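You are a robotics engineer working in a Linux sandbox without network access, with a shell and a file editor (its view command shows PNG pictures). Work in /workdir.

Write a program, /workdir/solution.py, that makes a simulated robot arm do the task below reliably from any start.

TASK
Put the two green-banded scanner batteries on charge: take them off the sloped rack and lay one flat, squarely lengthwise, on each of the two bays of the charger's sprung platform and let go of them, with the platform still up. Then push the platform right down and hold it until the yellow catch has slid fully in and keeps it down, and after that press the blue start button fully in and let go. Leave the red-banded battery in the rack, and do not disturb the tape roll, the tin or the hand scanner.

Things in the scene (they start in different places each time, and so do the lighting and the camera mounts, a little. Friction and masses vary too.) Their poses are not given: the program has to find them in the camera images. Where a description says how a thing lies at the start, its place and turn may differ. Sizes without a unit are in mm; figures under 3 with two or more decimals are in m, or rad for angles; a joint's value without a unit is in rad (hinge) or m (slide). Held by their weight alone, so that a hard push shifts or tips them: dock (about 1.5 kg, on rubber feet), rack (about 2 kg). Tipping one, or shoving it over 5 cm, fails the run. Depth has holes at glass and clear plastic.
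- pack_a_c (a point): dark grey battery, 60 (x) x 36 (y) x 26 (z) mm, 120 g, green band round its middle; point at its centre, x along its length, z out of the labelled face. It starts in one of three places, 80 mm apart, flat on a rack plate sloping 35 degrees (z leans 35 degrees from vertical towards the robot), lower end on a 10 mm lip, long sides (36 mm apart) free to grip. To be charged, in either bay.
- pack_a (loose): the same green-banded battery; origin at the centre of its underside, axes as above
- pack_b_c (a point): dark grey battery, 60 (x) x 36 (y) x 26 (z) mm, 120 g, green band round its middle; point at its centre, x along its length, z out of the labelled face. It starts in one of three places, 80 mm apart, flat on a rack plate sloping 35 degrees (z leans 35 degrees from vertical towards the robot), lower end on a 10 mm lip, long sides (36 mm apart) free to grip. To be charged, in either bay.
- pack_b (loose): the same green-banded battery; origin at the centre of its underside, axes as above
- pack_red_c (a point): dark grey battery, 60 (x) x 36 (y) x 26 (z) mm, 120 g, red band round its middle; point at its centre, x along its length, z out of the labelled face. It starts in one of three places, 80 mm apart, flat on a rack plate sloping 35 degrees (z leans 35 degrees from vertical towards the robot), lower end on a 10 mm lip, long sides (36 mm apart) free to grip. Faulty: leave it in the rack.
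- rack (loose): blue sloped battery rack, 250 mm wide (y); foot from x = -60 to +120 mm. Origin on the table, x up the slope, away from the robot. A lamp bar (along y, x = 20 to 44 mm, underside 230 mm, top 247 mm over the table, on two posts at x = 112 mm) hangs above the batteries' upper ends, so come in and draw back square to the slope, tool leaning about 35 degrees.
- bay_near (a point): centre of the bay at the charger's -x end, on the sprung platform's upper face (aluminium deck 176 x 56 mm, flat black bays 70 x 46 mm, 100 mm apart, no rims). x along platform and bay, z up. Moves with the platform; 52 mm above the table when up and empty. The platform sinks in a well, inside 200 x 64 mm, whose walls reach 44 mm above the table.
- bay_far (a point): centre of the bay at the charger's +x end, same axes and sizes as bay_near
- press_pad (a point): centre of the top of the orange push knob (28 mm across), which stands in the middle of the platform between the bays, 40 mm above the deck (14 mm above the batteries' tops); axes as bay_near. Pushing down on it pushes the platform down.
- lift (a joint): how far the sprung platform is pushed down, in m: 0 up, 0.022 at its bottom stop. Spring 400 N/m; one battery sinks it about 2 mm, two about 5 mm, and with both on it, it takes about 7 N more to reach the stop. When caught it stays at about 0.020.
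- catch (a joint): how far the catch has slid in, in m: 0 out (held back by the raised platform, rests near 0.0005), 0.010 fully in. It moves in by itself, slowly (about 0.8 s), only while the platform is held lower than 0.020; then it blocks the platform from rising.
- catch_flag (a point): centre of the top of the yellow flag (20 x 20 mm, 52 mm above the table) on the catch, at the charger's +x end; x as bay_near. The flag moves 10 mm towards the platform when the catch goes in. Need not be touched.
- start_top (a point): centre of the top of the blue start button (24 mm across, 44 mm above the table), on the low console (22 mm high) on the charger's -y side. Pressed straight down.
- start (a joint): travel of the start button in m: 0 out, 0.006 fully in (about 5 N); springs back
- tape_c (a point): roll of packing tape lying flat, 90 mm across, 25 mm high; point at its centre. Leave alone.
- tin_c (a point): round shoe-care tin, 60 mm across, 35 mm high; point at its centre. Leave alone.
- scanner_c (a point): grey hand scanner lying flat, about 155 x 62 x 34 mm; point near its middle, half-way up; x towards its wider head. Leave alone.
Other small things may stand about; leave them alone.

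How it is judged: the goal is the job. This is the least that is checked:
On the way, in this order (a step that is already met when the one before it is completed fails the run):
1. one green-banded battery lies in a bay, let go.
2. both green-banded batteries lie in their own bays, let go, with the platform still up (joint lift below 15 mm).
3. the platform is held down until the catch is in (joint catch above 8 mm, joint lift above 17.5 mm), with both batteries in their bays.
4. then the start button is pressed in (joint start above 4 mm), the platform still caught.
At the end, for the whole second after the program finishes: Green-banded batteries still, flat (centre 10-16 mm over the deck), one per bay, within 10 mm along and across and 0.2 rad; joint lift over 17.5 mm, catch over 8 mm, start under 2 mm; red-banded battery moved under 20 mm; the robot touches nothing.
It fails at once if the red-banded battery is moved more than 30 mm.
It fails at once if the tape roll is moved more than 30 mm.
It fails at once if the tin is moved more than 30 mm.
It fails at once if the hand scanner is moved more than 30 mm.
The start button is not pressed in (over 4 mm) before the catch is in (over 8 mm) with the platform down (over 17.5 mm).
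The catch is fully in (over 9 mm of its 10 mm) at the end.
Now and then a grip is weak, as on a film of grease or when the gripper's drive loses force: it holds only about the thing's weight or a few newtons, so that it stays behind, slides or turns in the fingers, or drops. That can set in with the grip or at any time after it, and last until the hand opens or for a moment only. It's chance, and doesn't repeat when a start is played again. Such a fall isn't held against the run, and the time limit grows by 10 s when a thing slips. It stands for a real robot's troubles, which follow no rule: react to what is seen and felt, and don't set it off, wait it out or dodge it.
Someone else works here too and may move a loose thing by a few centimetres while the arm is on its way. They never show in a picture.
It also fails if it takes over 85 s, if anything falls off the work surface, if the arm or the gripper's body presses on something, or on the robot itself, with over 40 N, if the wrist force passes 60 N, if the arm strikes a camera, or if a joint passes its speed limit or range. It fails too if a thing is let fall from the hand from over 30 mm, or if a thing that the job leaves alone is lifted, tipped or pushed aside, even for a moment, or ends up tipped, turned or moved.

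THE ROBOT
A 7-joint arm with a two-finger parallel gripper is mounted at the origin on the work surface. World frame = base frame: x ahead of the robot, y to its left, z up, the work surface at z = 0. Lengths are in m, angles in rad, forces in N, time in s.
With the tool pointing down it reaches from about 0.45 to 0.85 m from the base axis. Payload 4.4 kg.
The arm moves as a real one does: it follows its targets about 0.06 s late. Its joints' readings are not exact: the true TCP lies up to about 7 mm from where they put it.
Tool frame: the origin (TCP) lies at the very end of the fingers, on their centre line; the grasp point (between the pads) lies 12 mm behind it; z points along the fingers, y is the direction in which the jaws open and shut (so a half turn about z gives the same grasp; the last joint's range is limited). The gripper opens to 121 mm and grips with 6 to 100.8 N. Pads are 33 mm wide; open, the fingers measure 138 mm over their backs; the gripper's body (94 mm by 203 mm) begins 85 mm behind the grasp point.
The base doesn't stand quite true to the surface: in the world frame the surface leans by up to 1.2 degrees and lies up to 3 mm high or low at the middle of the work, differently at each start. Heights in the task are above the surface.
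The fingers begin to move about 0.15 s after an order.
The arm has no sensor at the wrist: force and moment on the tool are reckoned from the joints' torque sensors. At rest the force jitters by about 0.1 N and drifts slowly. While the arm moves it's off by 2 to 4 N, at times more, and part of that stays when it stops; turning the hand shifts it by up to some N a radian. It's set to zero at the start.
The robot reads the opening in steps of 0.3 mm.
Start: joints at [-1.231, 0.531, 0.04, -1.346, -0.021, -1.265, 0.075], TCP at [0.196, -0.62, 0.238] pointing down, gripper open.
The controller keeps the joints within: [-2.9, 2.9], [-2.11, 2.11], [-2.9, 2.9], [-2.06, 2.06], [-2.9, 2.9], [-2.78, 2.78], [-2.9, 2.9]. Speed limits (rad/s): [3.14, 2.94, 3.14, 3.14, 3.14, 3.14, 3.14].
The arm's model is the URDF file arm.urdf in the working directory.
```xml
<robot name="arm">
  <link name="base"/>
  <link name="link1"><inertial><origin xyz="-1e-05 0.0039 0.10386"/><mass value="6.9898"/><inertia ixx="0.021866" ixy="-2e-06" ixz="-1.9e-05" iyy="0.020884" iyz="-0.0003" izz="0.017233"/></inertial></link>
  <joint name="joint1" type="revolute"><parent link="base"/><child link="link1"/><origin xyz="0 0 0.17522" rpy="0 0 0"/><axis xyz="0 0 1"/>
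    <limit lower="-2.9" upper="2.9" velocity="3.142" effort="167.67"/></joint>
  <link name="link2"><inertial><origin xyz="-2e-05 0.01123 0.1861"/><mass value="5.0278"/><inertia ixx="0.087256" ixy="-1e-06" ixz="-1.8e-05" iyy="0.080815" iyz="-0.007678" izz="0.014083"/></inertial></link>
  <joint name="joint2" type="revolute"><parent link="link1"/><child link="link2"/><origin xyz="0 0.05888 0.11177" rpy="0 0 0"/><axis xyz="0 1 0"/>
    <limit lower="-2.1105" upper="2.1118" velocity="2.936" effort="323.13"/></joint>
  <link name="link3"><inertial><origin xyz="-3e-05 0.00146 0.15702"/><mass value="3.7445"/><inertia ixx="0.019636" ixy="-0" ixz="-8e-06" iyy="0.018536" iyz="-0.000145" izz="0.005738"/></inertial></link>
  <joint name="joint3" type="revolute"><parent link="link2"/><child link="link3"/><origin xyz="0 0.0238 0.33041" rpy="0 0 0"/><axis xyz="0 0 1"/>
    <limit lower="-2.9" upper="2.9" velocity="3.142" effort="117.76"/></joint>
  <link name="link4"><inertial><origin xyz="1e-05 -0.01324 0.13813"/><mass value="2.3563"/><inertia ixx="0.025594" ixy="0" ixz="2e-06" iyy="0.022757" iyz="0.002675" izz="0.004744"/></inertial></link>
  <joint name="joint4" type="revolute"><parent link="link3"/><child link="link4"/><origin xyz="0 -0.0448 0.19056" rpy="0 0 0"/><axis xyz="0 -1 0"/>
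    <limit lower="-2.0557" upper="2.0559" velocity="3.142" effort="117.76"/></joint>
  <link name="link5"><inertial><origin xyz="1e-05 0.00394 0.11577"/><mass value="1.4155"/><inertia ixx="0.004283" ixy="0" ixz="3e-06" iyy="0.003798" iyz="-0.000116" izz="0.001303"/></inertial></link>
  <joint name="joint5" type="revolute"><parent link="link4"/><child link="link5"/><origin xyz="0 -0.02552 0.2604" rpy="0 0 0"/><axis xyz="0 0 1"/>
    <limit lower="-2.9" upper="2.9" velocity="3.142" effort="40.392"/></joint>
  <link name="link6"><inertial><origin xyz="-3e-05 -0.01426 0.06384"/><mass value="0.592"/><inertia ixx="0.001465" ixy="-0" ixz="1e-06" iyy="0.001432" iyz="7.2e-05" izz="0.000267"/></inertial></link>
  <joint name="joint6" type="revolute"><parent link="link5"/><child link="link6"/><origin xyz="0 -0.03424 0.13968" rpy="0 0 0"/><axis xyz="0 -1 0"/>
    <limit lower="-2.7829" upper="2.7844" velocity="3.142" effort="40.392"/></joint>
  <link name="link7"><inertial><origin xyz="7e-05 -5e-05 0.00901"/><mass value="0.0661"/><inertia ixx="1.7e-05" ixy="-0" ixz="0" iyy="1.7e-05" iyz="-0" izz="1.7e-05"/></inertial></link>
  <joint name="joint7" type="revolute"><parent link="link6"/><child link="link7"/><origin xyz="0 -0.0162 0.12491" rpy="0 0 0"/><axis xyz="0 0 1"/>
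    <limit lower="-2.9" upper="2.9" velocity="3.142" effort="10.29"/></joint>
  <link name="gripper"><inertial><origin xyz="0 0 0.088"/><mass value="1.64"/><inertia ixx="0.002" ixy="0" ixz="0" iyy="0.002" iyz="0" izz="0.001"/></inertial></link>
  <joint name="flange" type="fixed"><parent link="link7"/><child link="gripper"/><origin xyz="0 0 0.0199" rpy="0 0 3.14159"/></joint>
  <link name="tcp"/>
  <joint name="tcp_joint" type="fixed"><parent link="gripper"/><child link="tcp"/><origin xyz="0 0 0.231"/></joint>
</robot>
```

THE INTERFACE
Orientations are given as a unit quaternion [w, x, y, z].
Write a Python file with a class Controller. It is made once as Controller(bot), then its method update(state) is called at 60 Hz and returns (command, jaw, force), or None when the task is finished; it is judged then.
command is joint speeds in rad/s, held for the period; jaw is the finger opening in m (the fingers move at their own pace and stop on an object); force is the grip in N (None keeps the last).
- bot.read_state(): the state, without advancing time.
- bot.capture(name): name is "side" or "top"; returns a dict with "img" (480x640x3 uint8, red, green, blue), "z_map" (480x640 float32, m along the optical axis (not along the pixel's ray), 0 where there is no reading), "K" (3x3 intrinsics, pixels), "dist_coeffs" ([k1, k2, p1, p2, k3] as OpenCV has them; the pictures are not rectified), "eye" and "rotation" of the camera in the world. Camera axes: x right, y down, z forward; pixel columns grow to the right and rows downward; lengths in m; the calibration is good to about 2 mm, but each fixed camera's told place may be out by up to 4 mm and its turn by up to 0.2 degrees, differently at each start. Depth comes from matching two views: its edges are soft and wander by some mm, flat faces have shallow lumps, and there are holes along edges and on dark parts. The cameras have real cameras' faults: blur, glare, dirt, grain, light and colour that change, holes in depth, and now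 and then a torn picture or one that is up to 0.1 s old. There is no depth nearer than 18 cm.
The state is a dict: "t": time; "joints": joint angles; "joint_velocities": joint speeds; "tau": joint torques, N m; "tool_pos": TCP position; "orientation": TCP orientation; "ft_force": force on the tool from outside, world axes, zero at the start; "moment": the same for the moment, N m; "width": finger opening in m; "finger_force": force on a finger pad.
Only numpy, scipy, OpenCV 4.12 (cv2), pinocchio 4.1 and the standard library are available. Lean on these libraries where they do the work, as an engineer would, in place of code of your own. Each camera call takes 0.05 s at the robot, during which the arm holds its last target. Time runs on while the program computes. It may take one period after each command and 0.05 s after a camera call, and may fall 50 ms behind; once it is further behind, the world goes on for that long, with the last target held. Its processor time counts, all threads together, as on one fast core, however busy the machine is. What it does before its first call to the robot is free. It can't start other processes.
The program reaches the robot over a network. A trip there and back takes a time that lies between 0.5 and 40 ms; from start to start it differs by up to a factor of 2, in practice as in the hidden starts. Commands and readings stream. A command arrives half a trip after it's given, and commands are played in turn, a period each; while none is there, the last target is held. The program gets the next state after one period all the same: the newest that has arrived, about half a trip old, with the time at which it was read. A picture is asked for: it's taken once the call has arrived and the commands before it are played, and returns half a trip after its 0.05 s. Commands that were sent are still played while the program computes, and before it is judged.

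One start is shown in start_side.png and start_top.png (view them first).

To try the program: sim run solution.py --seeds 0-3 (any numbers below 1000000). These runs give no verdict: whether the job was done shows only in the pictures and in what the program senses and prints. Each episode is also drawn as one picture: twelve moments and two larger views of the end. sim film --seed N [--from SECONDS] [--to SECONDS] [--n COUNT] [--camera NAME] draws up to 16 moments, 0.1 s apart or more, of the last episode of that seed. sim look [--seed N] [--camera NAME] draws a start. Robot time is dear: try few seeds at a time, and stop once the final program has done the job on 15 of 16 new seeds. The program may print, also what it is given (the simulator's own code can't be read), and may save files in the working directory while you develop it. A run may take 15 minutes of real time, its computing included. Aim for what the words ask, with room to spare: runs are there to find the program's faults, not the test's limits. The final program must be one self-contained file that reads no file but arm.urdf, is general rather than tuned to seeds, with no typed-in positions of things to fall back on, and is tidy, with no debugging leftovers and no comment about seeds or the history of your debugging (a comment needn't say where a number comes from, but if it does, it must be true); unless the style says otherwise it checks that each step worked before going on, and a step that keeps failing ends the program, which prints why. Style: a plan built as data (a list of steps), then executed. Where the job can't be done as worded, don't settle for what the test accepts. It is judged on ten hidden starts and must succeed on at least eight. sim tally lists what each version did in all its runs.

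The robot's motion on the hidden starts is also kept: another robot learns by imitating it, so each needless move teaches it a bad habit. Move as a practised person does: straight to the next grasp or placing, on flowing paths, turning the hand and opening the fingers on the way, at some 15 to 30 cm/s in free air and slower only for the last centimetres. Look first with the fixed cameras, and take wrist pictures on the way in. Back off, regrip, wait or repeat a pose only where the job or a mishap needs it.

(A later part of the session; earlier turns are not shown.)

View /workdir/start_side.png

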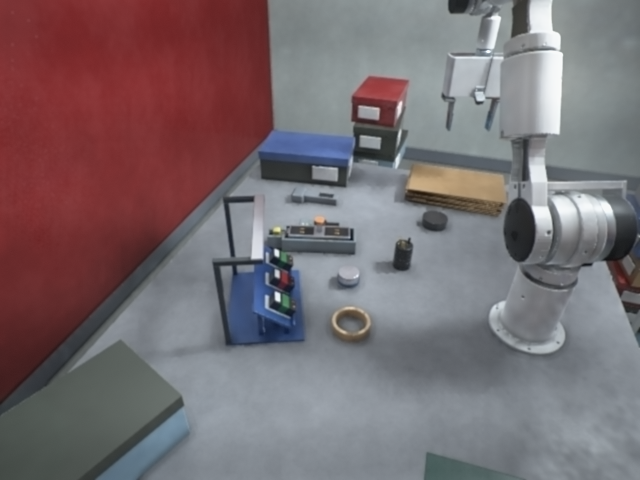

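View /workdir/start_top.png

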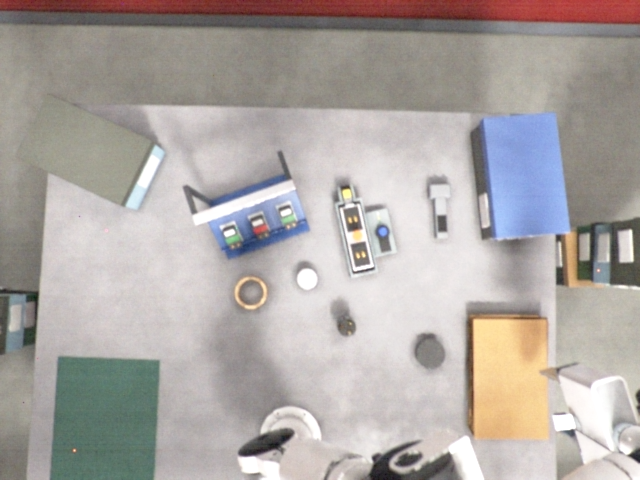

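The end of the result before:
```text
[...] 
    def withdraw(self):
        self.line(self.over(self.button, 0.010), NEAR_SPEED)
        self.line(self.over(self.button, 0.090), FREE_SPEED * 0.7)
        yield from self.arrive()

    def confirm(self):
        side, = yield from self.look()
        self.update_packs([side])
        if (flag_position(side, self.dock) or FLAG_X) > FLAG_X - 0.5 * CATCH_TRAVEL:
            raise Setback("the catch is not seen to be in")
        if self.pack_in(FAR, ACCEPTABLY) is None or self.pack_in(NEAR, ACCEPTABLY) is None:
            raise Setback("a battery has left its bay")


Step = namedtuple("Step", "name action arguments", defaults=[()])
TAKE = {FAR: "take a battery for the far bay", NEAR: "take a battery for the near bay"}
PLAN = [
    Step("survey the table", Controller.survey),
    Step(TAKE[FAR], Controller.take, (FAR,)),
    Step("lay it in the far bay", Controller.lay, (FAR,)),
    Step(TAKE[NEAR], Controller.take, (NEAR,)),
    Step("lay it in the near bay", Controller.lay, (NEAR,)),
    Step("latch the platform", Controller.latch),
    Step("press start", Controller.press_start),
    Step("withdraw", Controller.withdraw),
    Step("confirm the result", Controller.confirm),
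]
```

```bash
cd /workdir && md5sum solution.py; sim film --seed 205 --from 10.5 --to 14.5 --n 12 --camera side; sim run solution.py --seeds 208-215 2>&1 | tail -80
```

```text
d787091284337908bda981134145d824  solution.py
picture: /workdir/pics/part_4_205.png
seed 208: ran (22.87 s, 0.14 s of it while the program computed)
  peaks (forces smoothed over 0.04 s; joint_speed as a share of its limit): {'wrist_N': 21.75, 'joint_speed': 0.41}
  printed:
    Batteries on charge after 21.6 s.
seed 209: ran (23.27 s, 0.15 s of it while the program computed)
  peaks (forces smoothed over 0.04 s; joint_speed as a share of its limit): {'wrist_N': 20.72, 'joint_speed': 0.32}
  printed:
    Batteries on charge after 22.0 s.
seed 210: ran (22.53 s, 0.16 s of it while the program computed)
  peaks (forces smoothed over 0.04 s; joint_speed as a share of its limit): {'wrist_N': 24.61, 'joint_speed': 0.39}; upsets: ['dock was moved 23 mm at 2.3 s']
  printed:
    Batteries on charge after 21.2 s.
seed 211: ran (23.54 s, 0.13 s of it while the program computed)
  peaks (forces smoothed over 0.04 s; joint_speed as a share of its limit): {'wrist_N': 20.15, 'joint_speed': 0.4}; upsets: ['dock was moved 22 mm at 2.2 s']
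  printed:
    Batteries on charge after 22.2 s.
seed 212: ran (22.74 s, 0.07 s of it while the program computed)
  peaks (forces smoothed over 0.04 s; joint_speed as a share of its limit): {'wrist_N': 25.23, 'joint_speed': 0.4}
  printed:
    Batteries on charge after 21.4 s.
seed 213: ran (23.37 s, 0.15 s of it while the program computed)
  peaks (forces smoothed over 0.04 s; joint_speed as a share of its limit): {'wrist_N': 22.61, 'joint_speed': 0.4}
  printed:
    Batteries on charge after 22.1 s.
seed 214: ran (22.72 s, 0.27 s of it while the program computed)
  peaks (forces smoothed over 0.04 s; joint_speed as a share of its limit): {'wrist_N': 24.69, 'joint_speed': 0.41}; upsets: ['dock was moved 24 mm at 1.9 s']
  printed:
    Batteries on charge after 21.3 s.
seed 215: ran (21.63 s, 0.12 s of it while the program computed)
  peaks (forces smoothed over 0.04 s; joint_speed as a share of its limit): {'wrist_N': 20.9, 'joint_speed': 0.43}; upsets: ['dock was moved 25 mm at 2.0 s']
  printed:
    Batteries on charge after 20.3 s.
seed 208 drawn, picture: /workdir/pics/film_101_208.png
seed 209 drawn, picture: /workdir/pics/film_101_209.png
seed 210 drawn, picture: /workdir/pics/film_101_210.png
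seed 211 drawn, picture: /workdir/pics/film_101_211.png
seed 212 drawn, picture: /workdir/pics/film_101_212.png
seed 213 drawn, picture: /workdir/pics/film_101_213.png
seed 214 drawn, picture: /workdir/pics/film_101_214.png
seed 215 drawn, picture: /workdir/pics/film_101_215.png
8 run
```

```bash
cd /workdir && python3 - <<'E'
import cv2, glob, numpy as np
for name, seeds in (("a", range(200,208)), ("b", range(208,216))):
    t=[]
    for s in seeds:
        im=cv2.imread(glob.glob(f"pics/film_*_{s}.png")[0])
        c=im[820:1070,730:1030]
        c=cv2.resize(c,None,fx=1.6,fy=1.6,interpolation=cv2.INTER_CUBIC)
        cv2.putText(c,str(s),(5,22),0,0.7,(0,255,255),2); t.append(c)
    cv2.imwrite(f"/tmp/end_{name}.png",np.vstack([np.hstack(t[:4]),np.hstack(t[4:])]))
E
sim tally | tail -30
```

View /tmp/end_a.png

View /tmp/end_b.png

View /workdir/pics/part_4_205.png

```text
version 1, dev/grab.py: 2 runs, on seeds 0-1; peak wrist force 0 N, highest fall 0 mm, largest shift of a thing to be left alone 0 mm
version 2, dev/grab.py: 12 runs, on seeds 2-13; peak wrist force 0 N, highest fall 0 mm, largest shift of a thing to be left alone 0 mm
version 3, dev/exp1.py: 2 runs, on seeds 0-1; peak wrist force 61 N, highest fall 25 mm, largest shift of a thing to be left alone 258 mm
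version 4, dev/run.py: 4 runs, on seeds 0-3; peak wrist force 20 N, highest fall 0 mm, largest shift of a thing to be left alone 2 mm
version 5, dev/run.py: 8 runs, on seeds 4-11; peak wrist force 24 N, highest fall 0 mm, largest shift of a thing to be left alone 0 mm
version 6, dev/run.py: 6 runs, on seeds 20-25; peak wrist force 74 N, highest fall 106 mm, largest shift of a thing to be left alone 30 mm
version 7, dev/run.py: 8 runs, on seeds 20,26-32; peak wrist force 62 N, highest fall 86 mm, largest shift of a thing to be left alone 1 mm
version 8, dev/grab.py: 36 runs, on seeds 100-135; peak wrist force 0 N, highest fall 0 mm, largest shift of a thing to be left alone 0 mm
version 9, dev/run.py: 5 runs, on seeds 26-28,30-31; peak wrist force 25 N, highest fall 91 mm, largest shift of a thing to be left alone 0 mm
version 10, dev/run.py: 2 runs, on seeds 30,33; peak wrist force 22 N, highest fall 0 mm, largest shift of a thing to be left alone 0 mm
version 11, solution.py as it stands: 16 runs, on seeds 200-215; peak wrist force 26 N, highest fall 0 mm, largest shift of a thing to be left alone 0 mm
```

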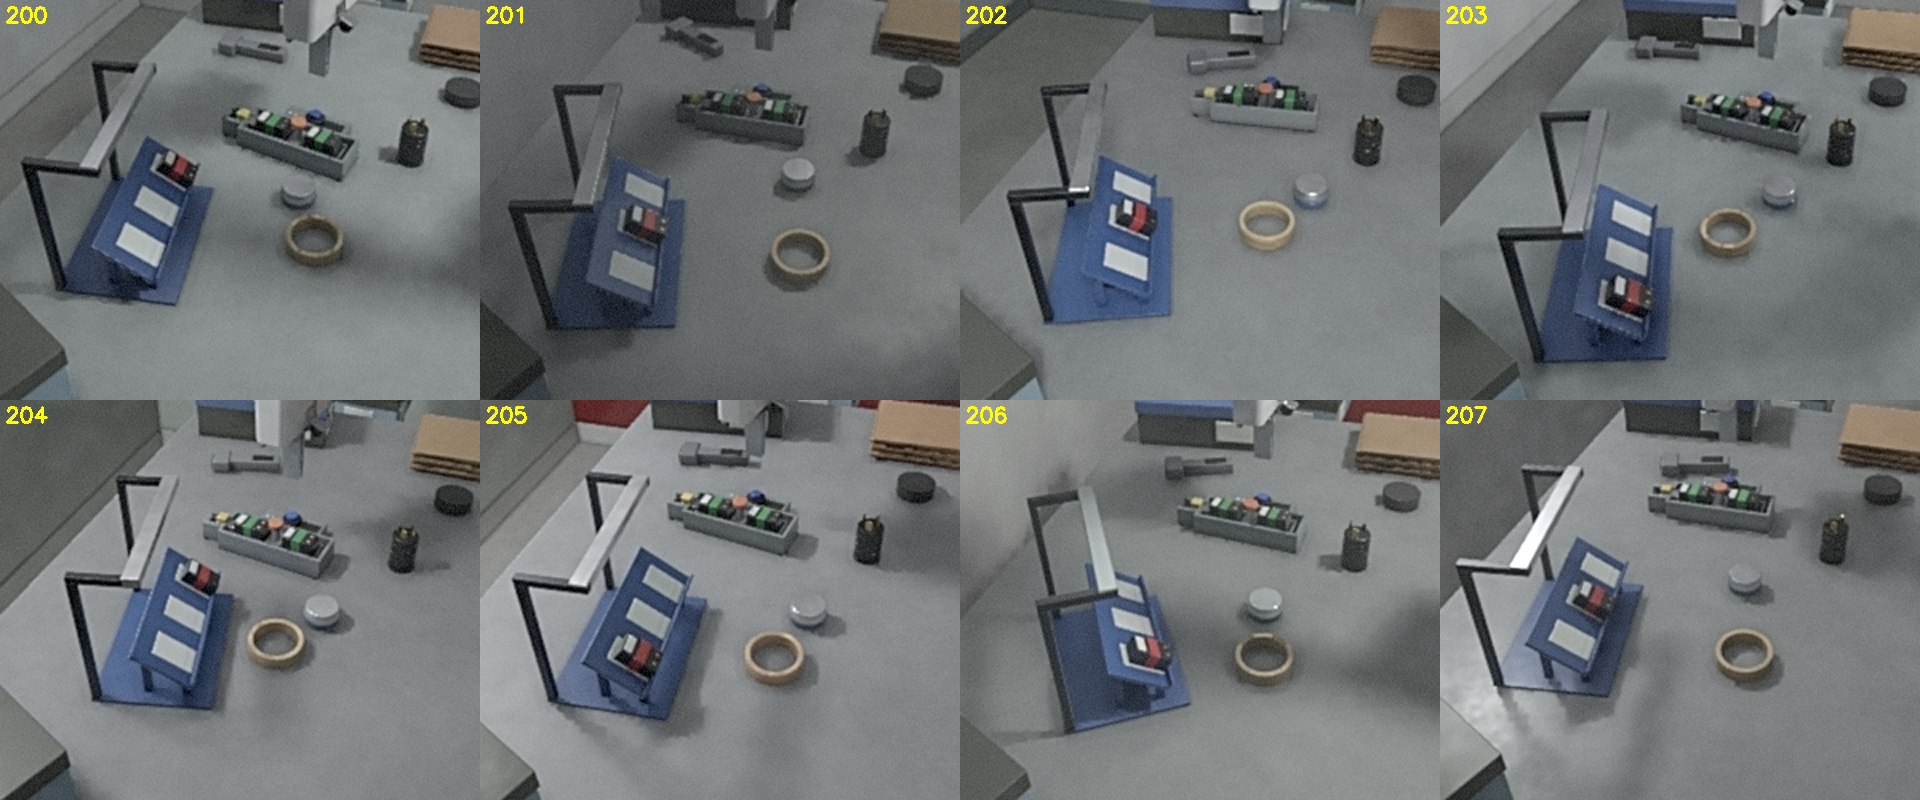

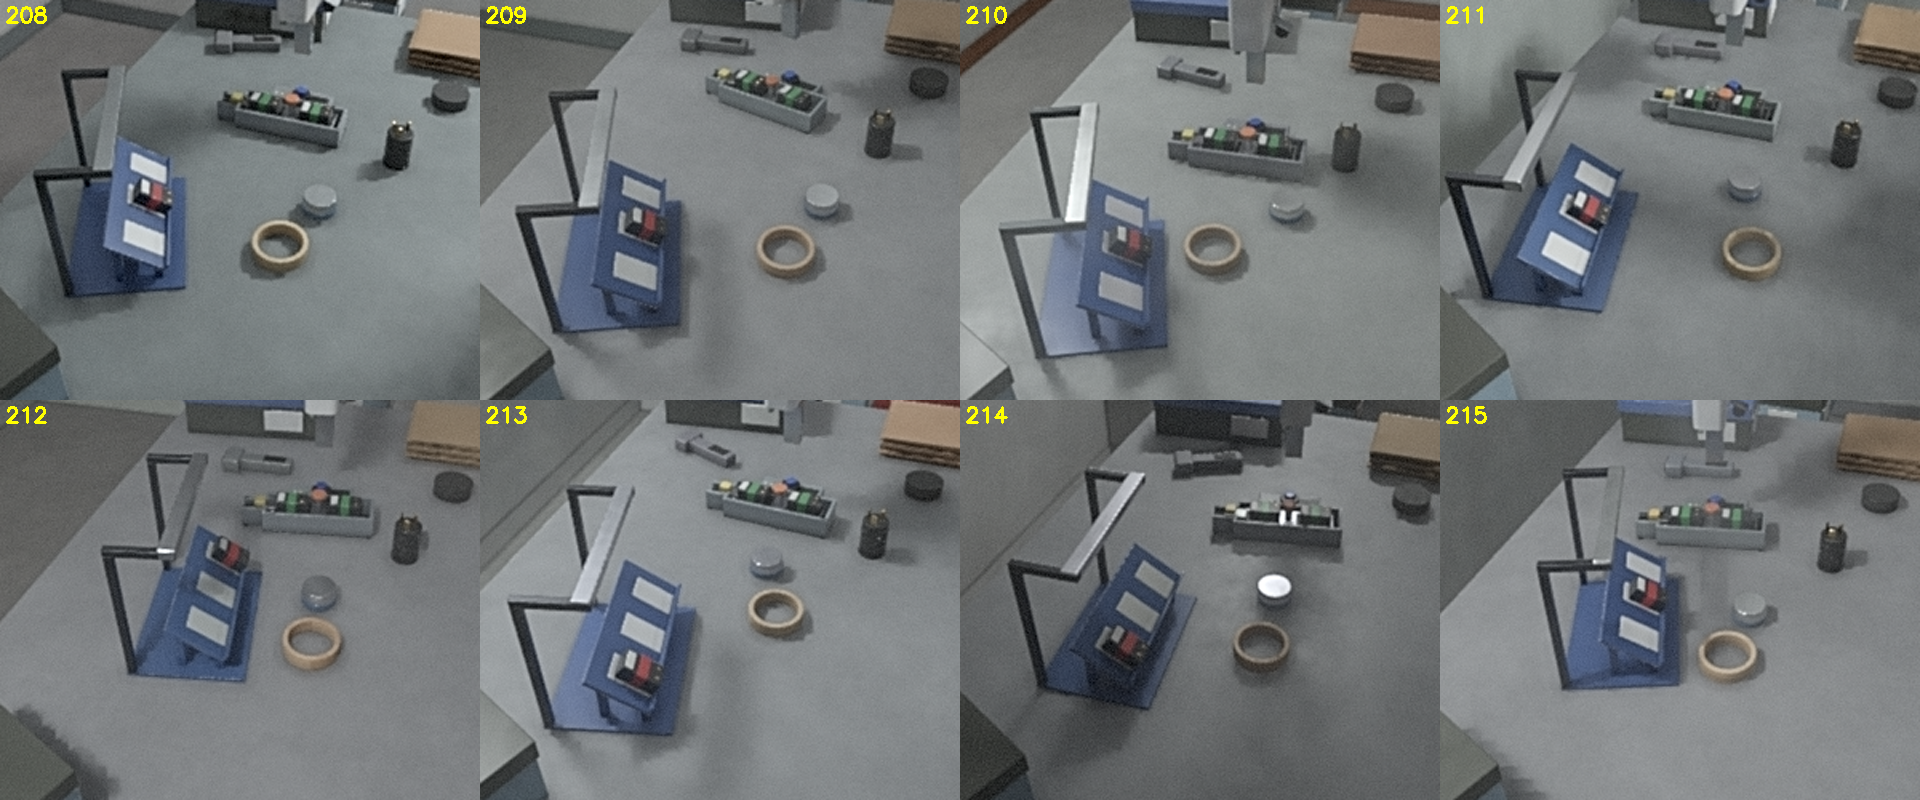

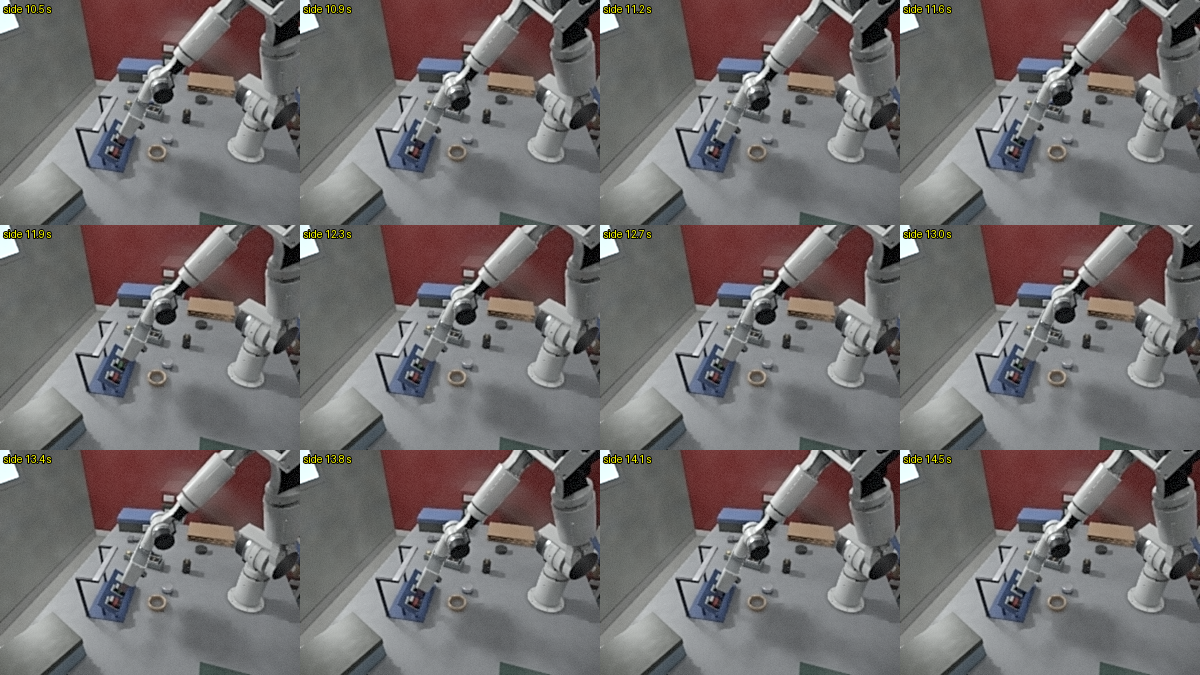

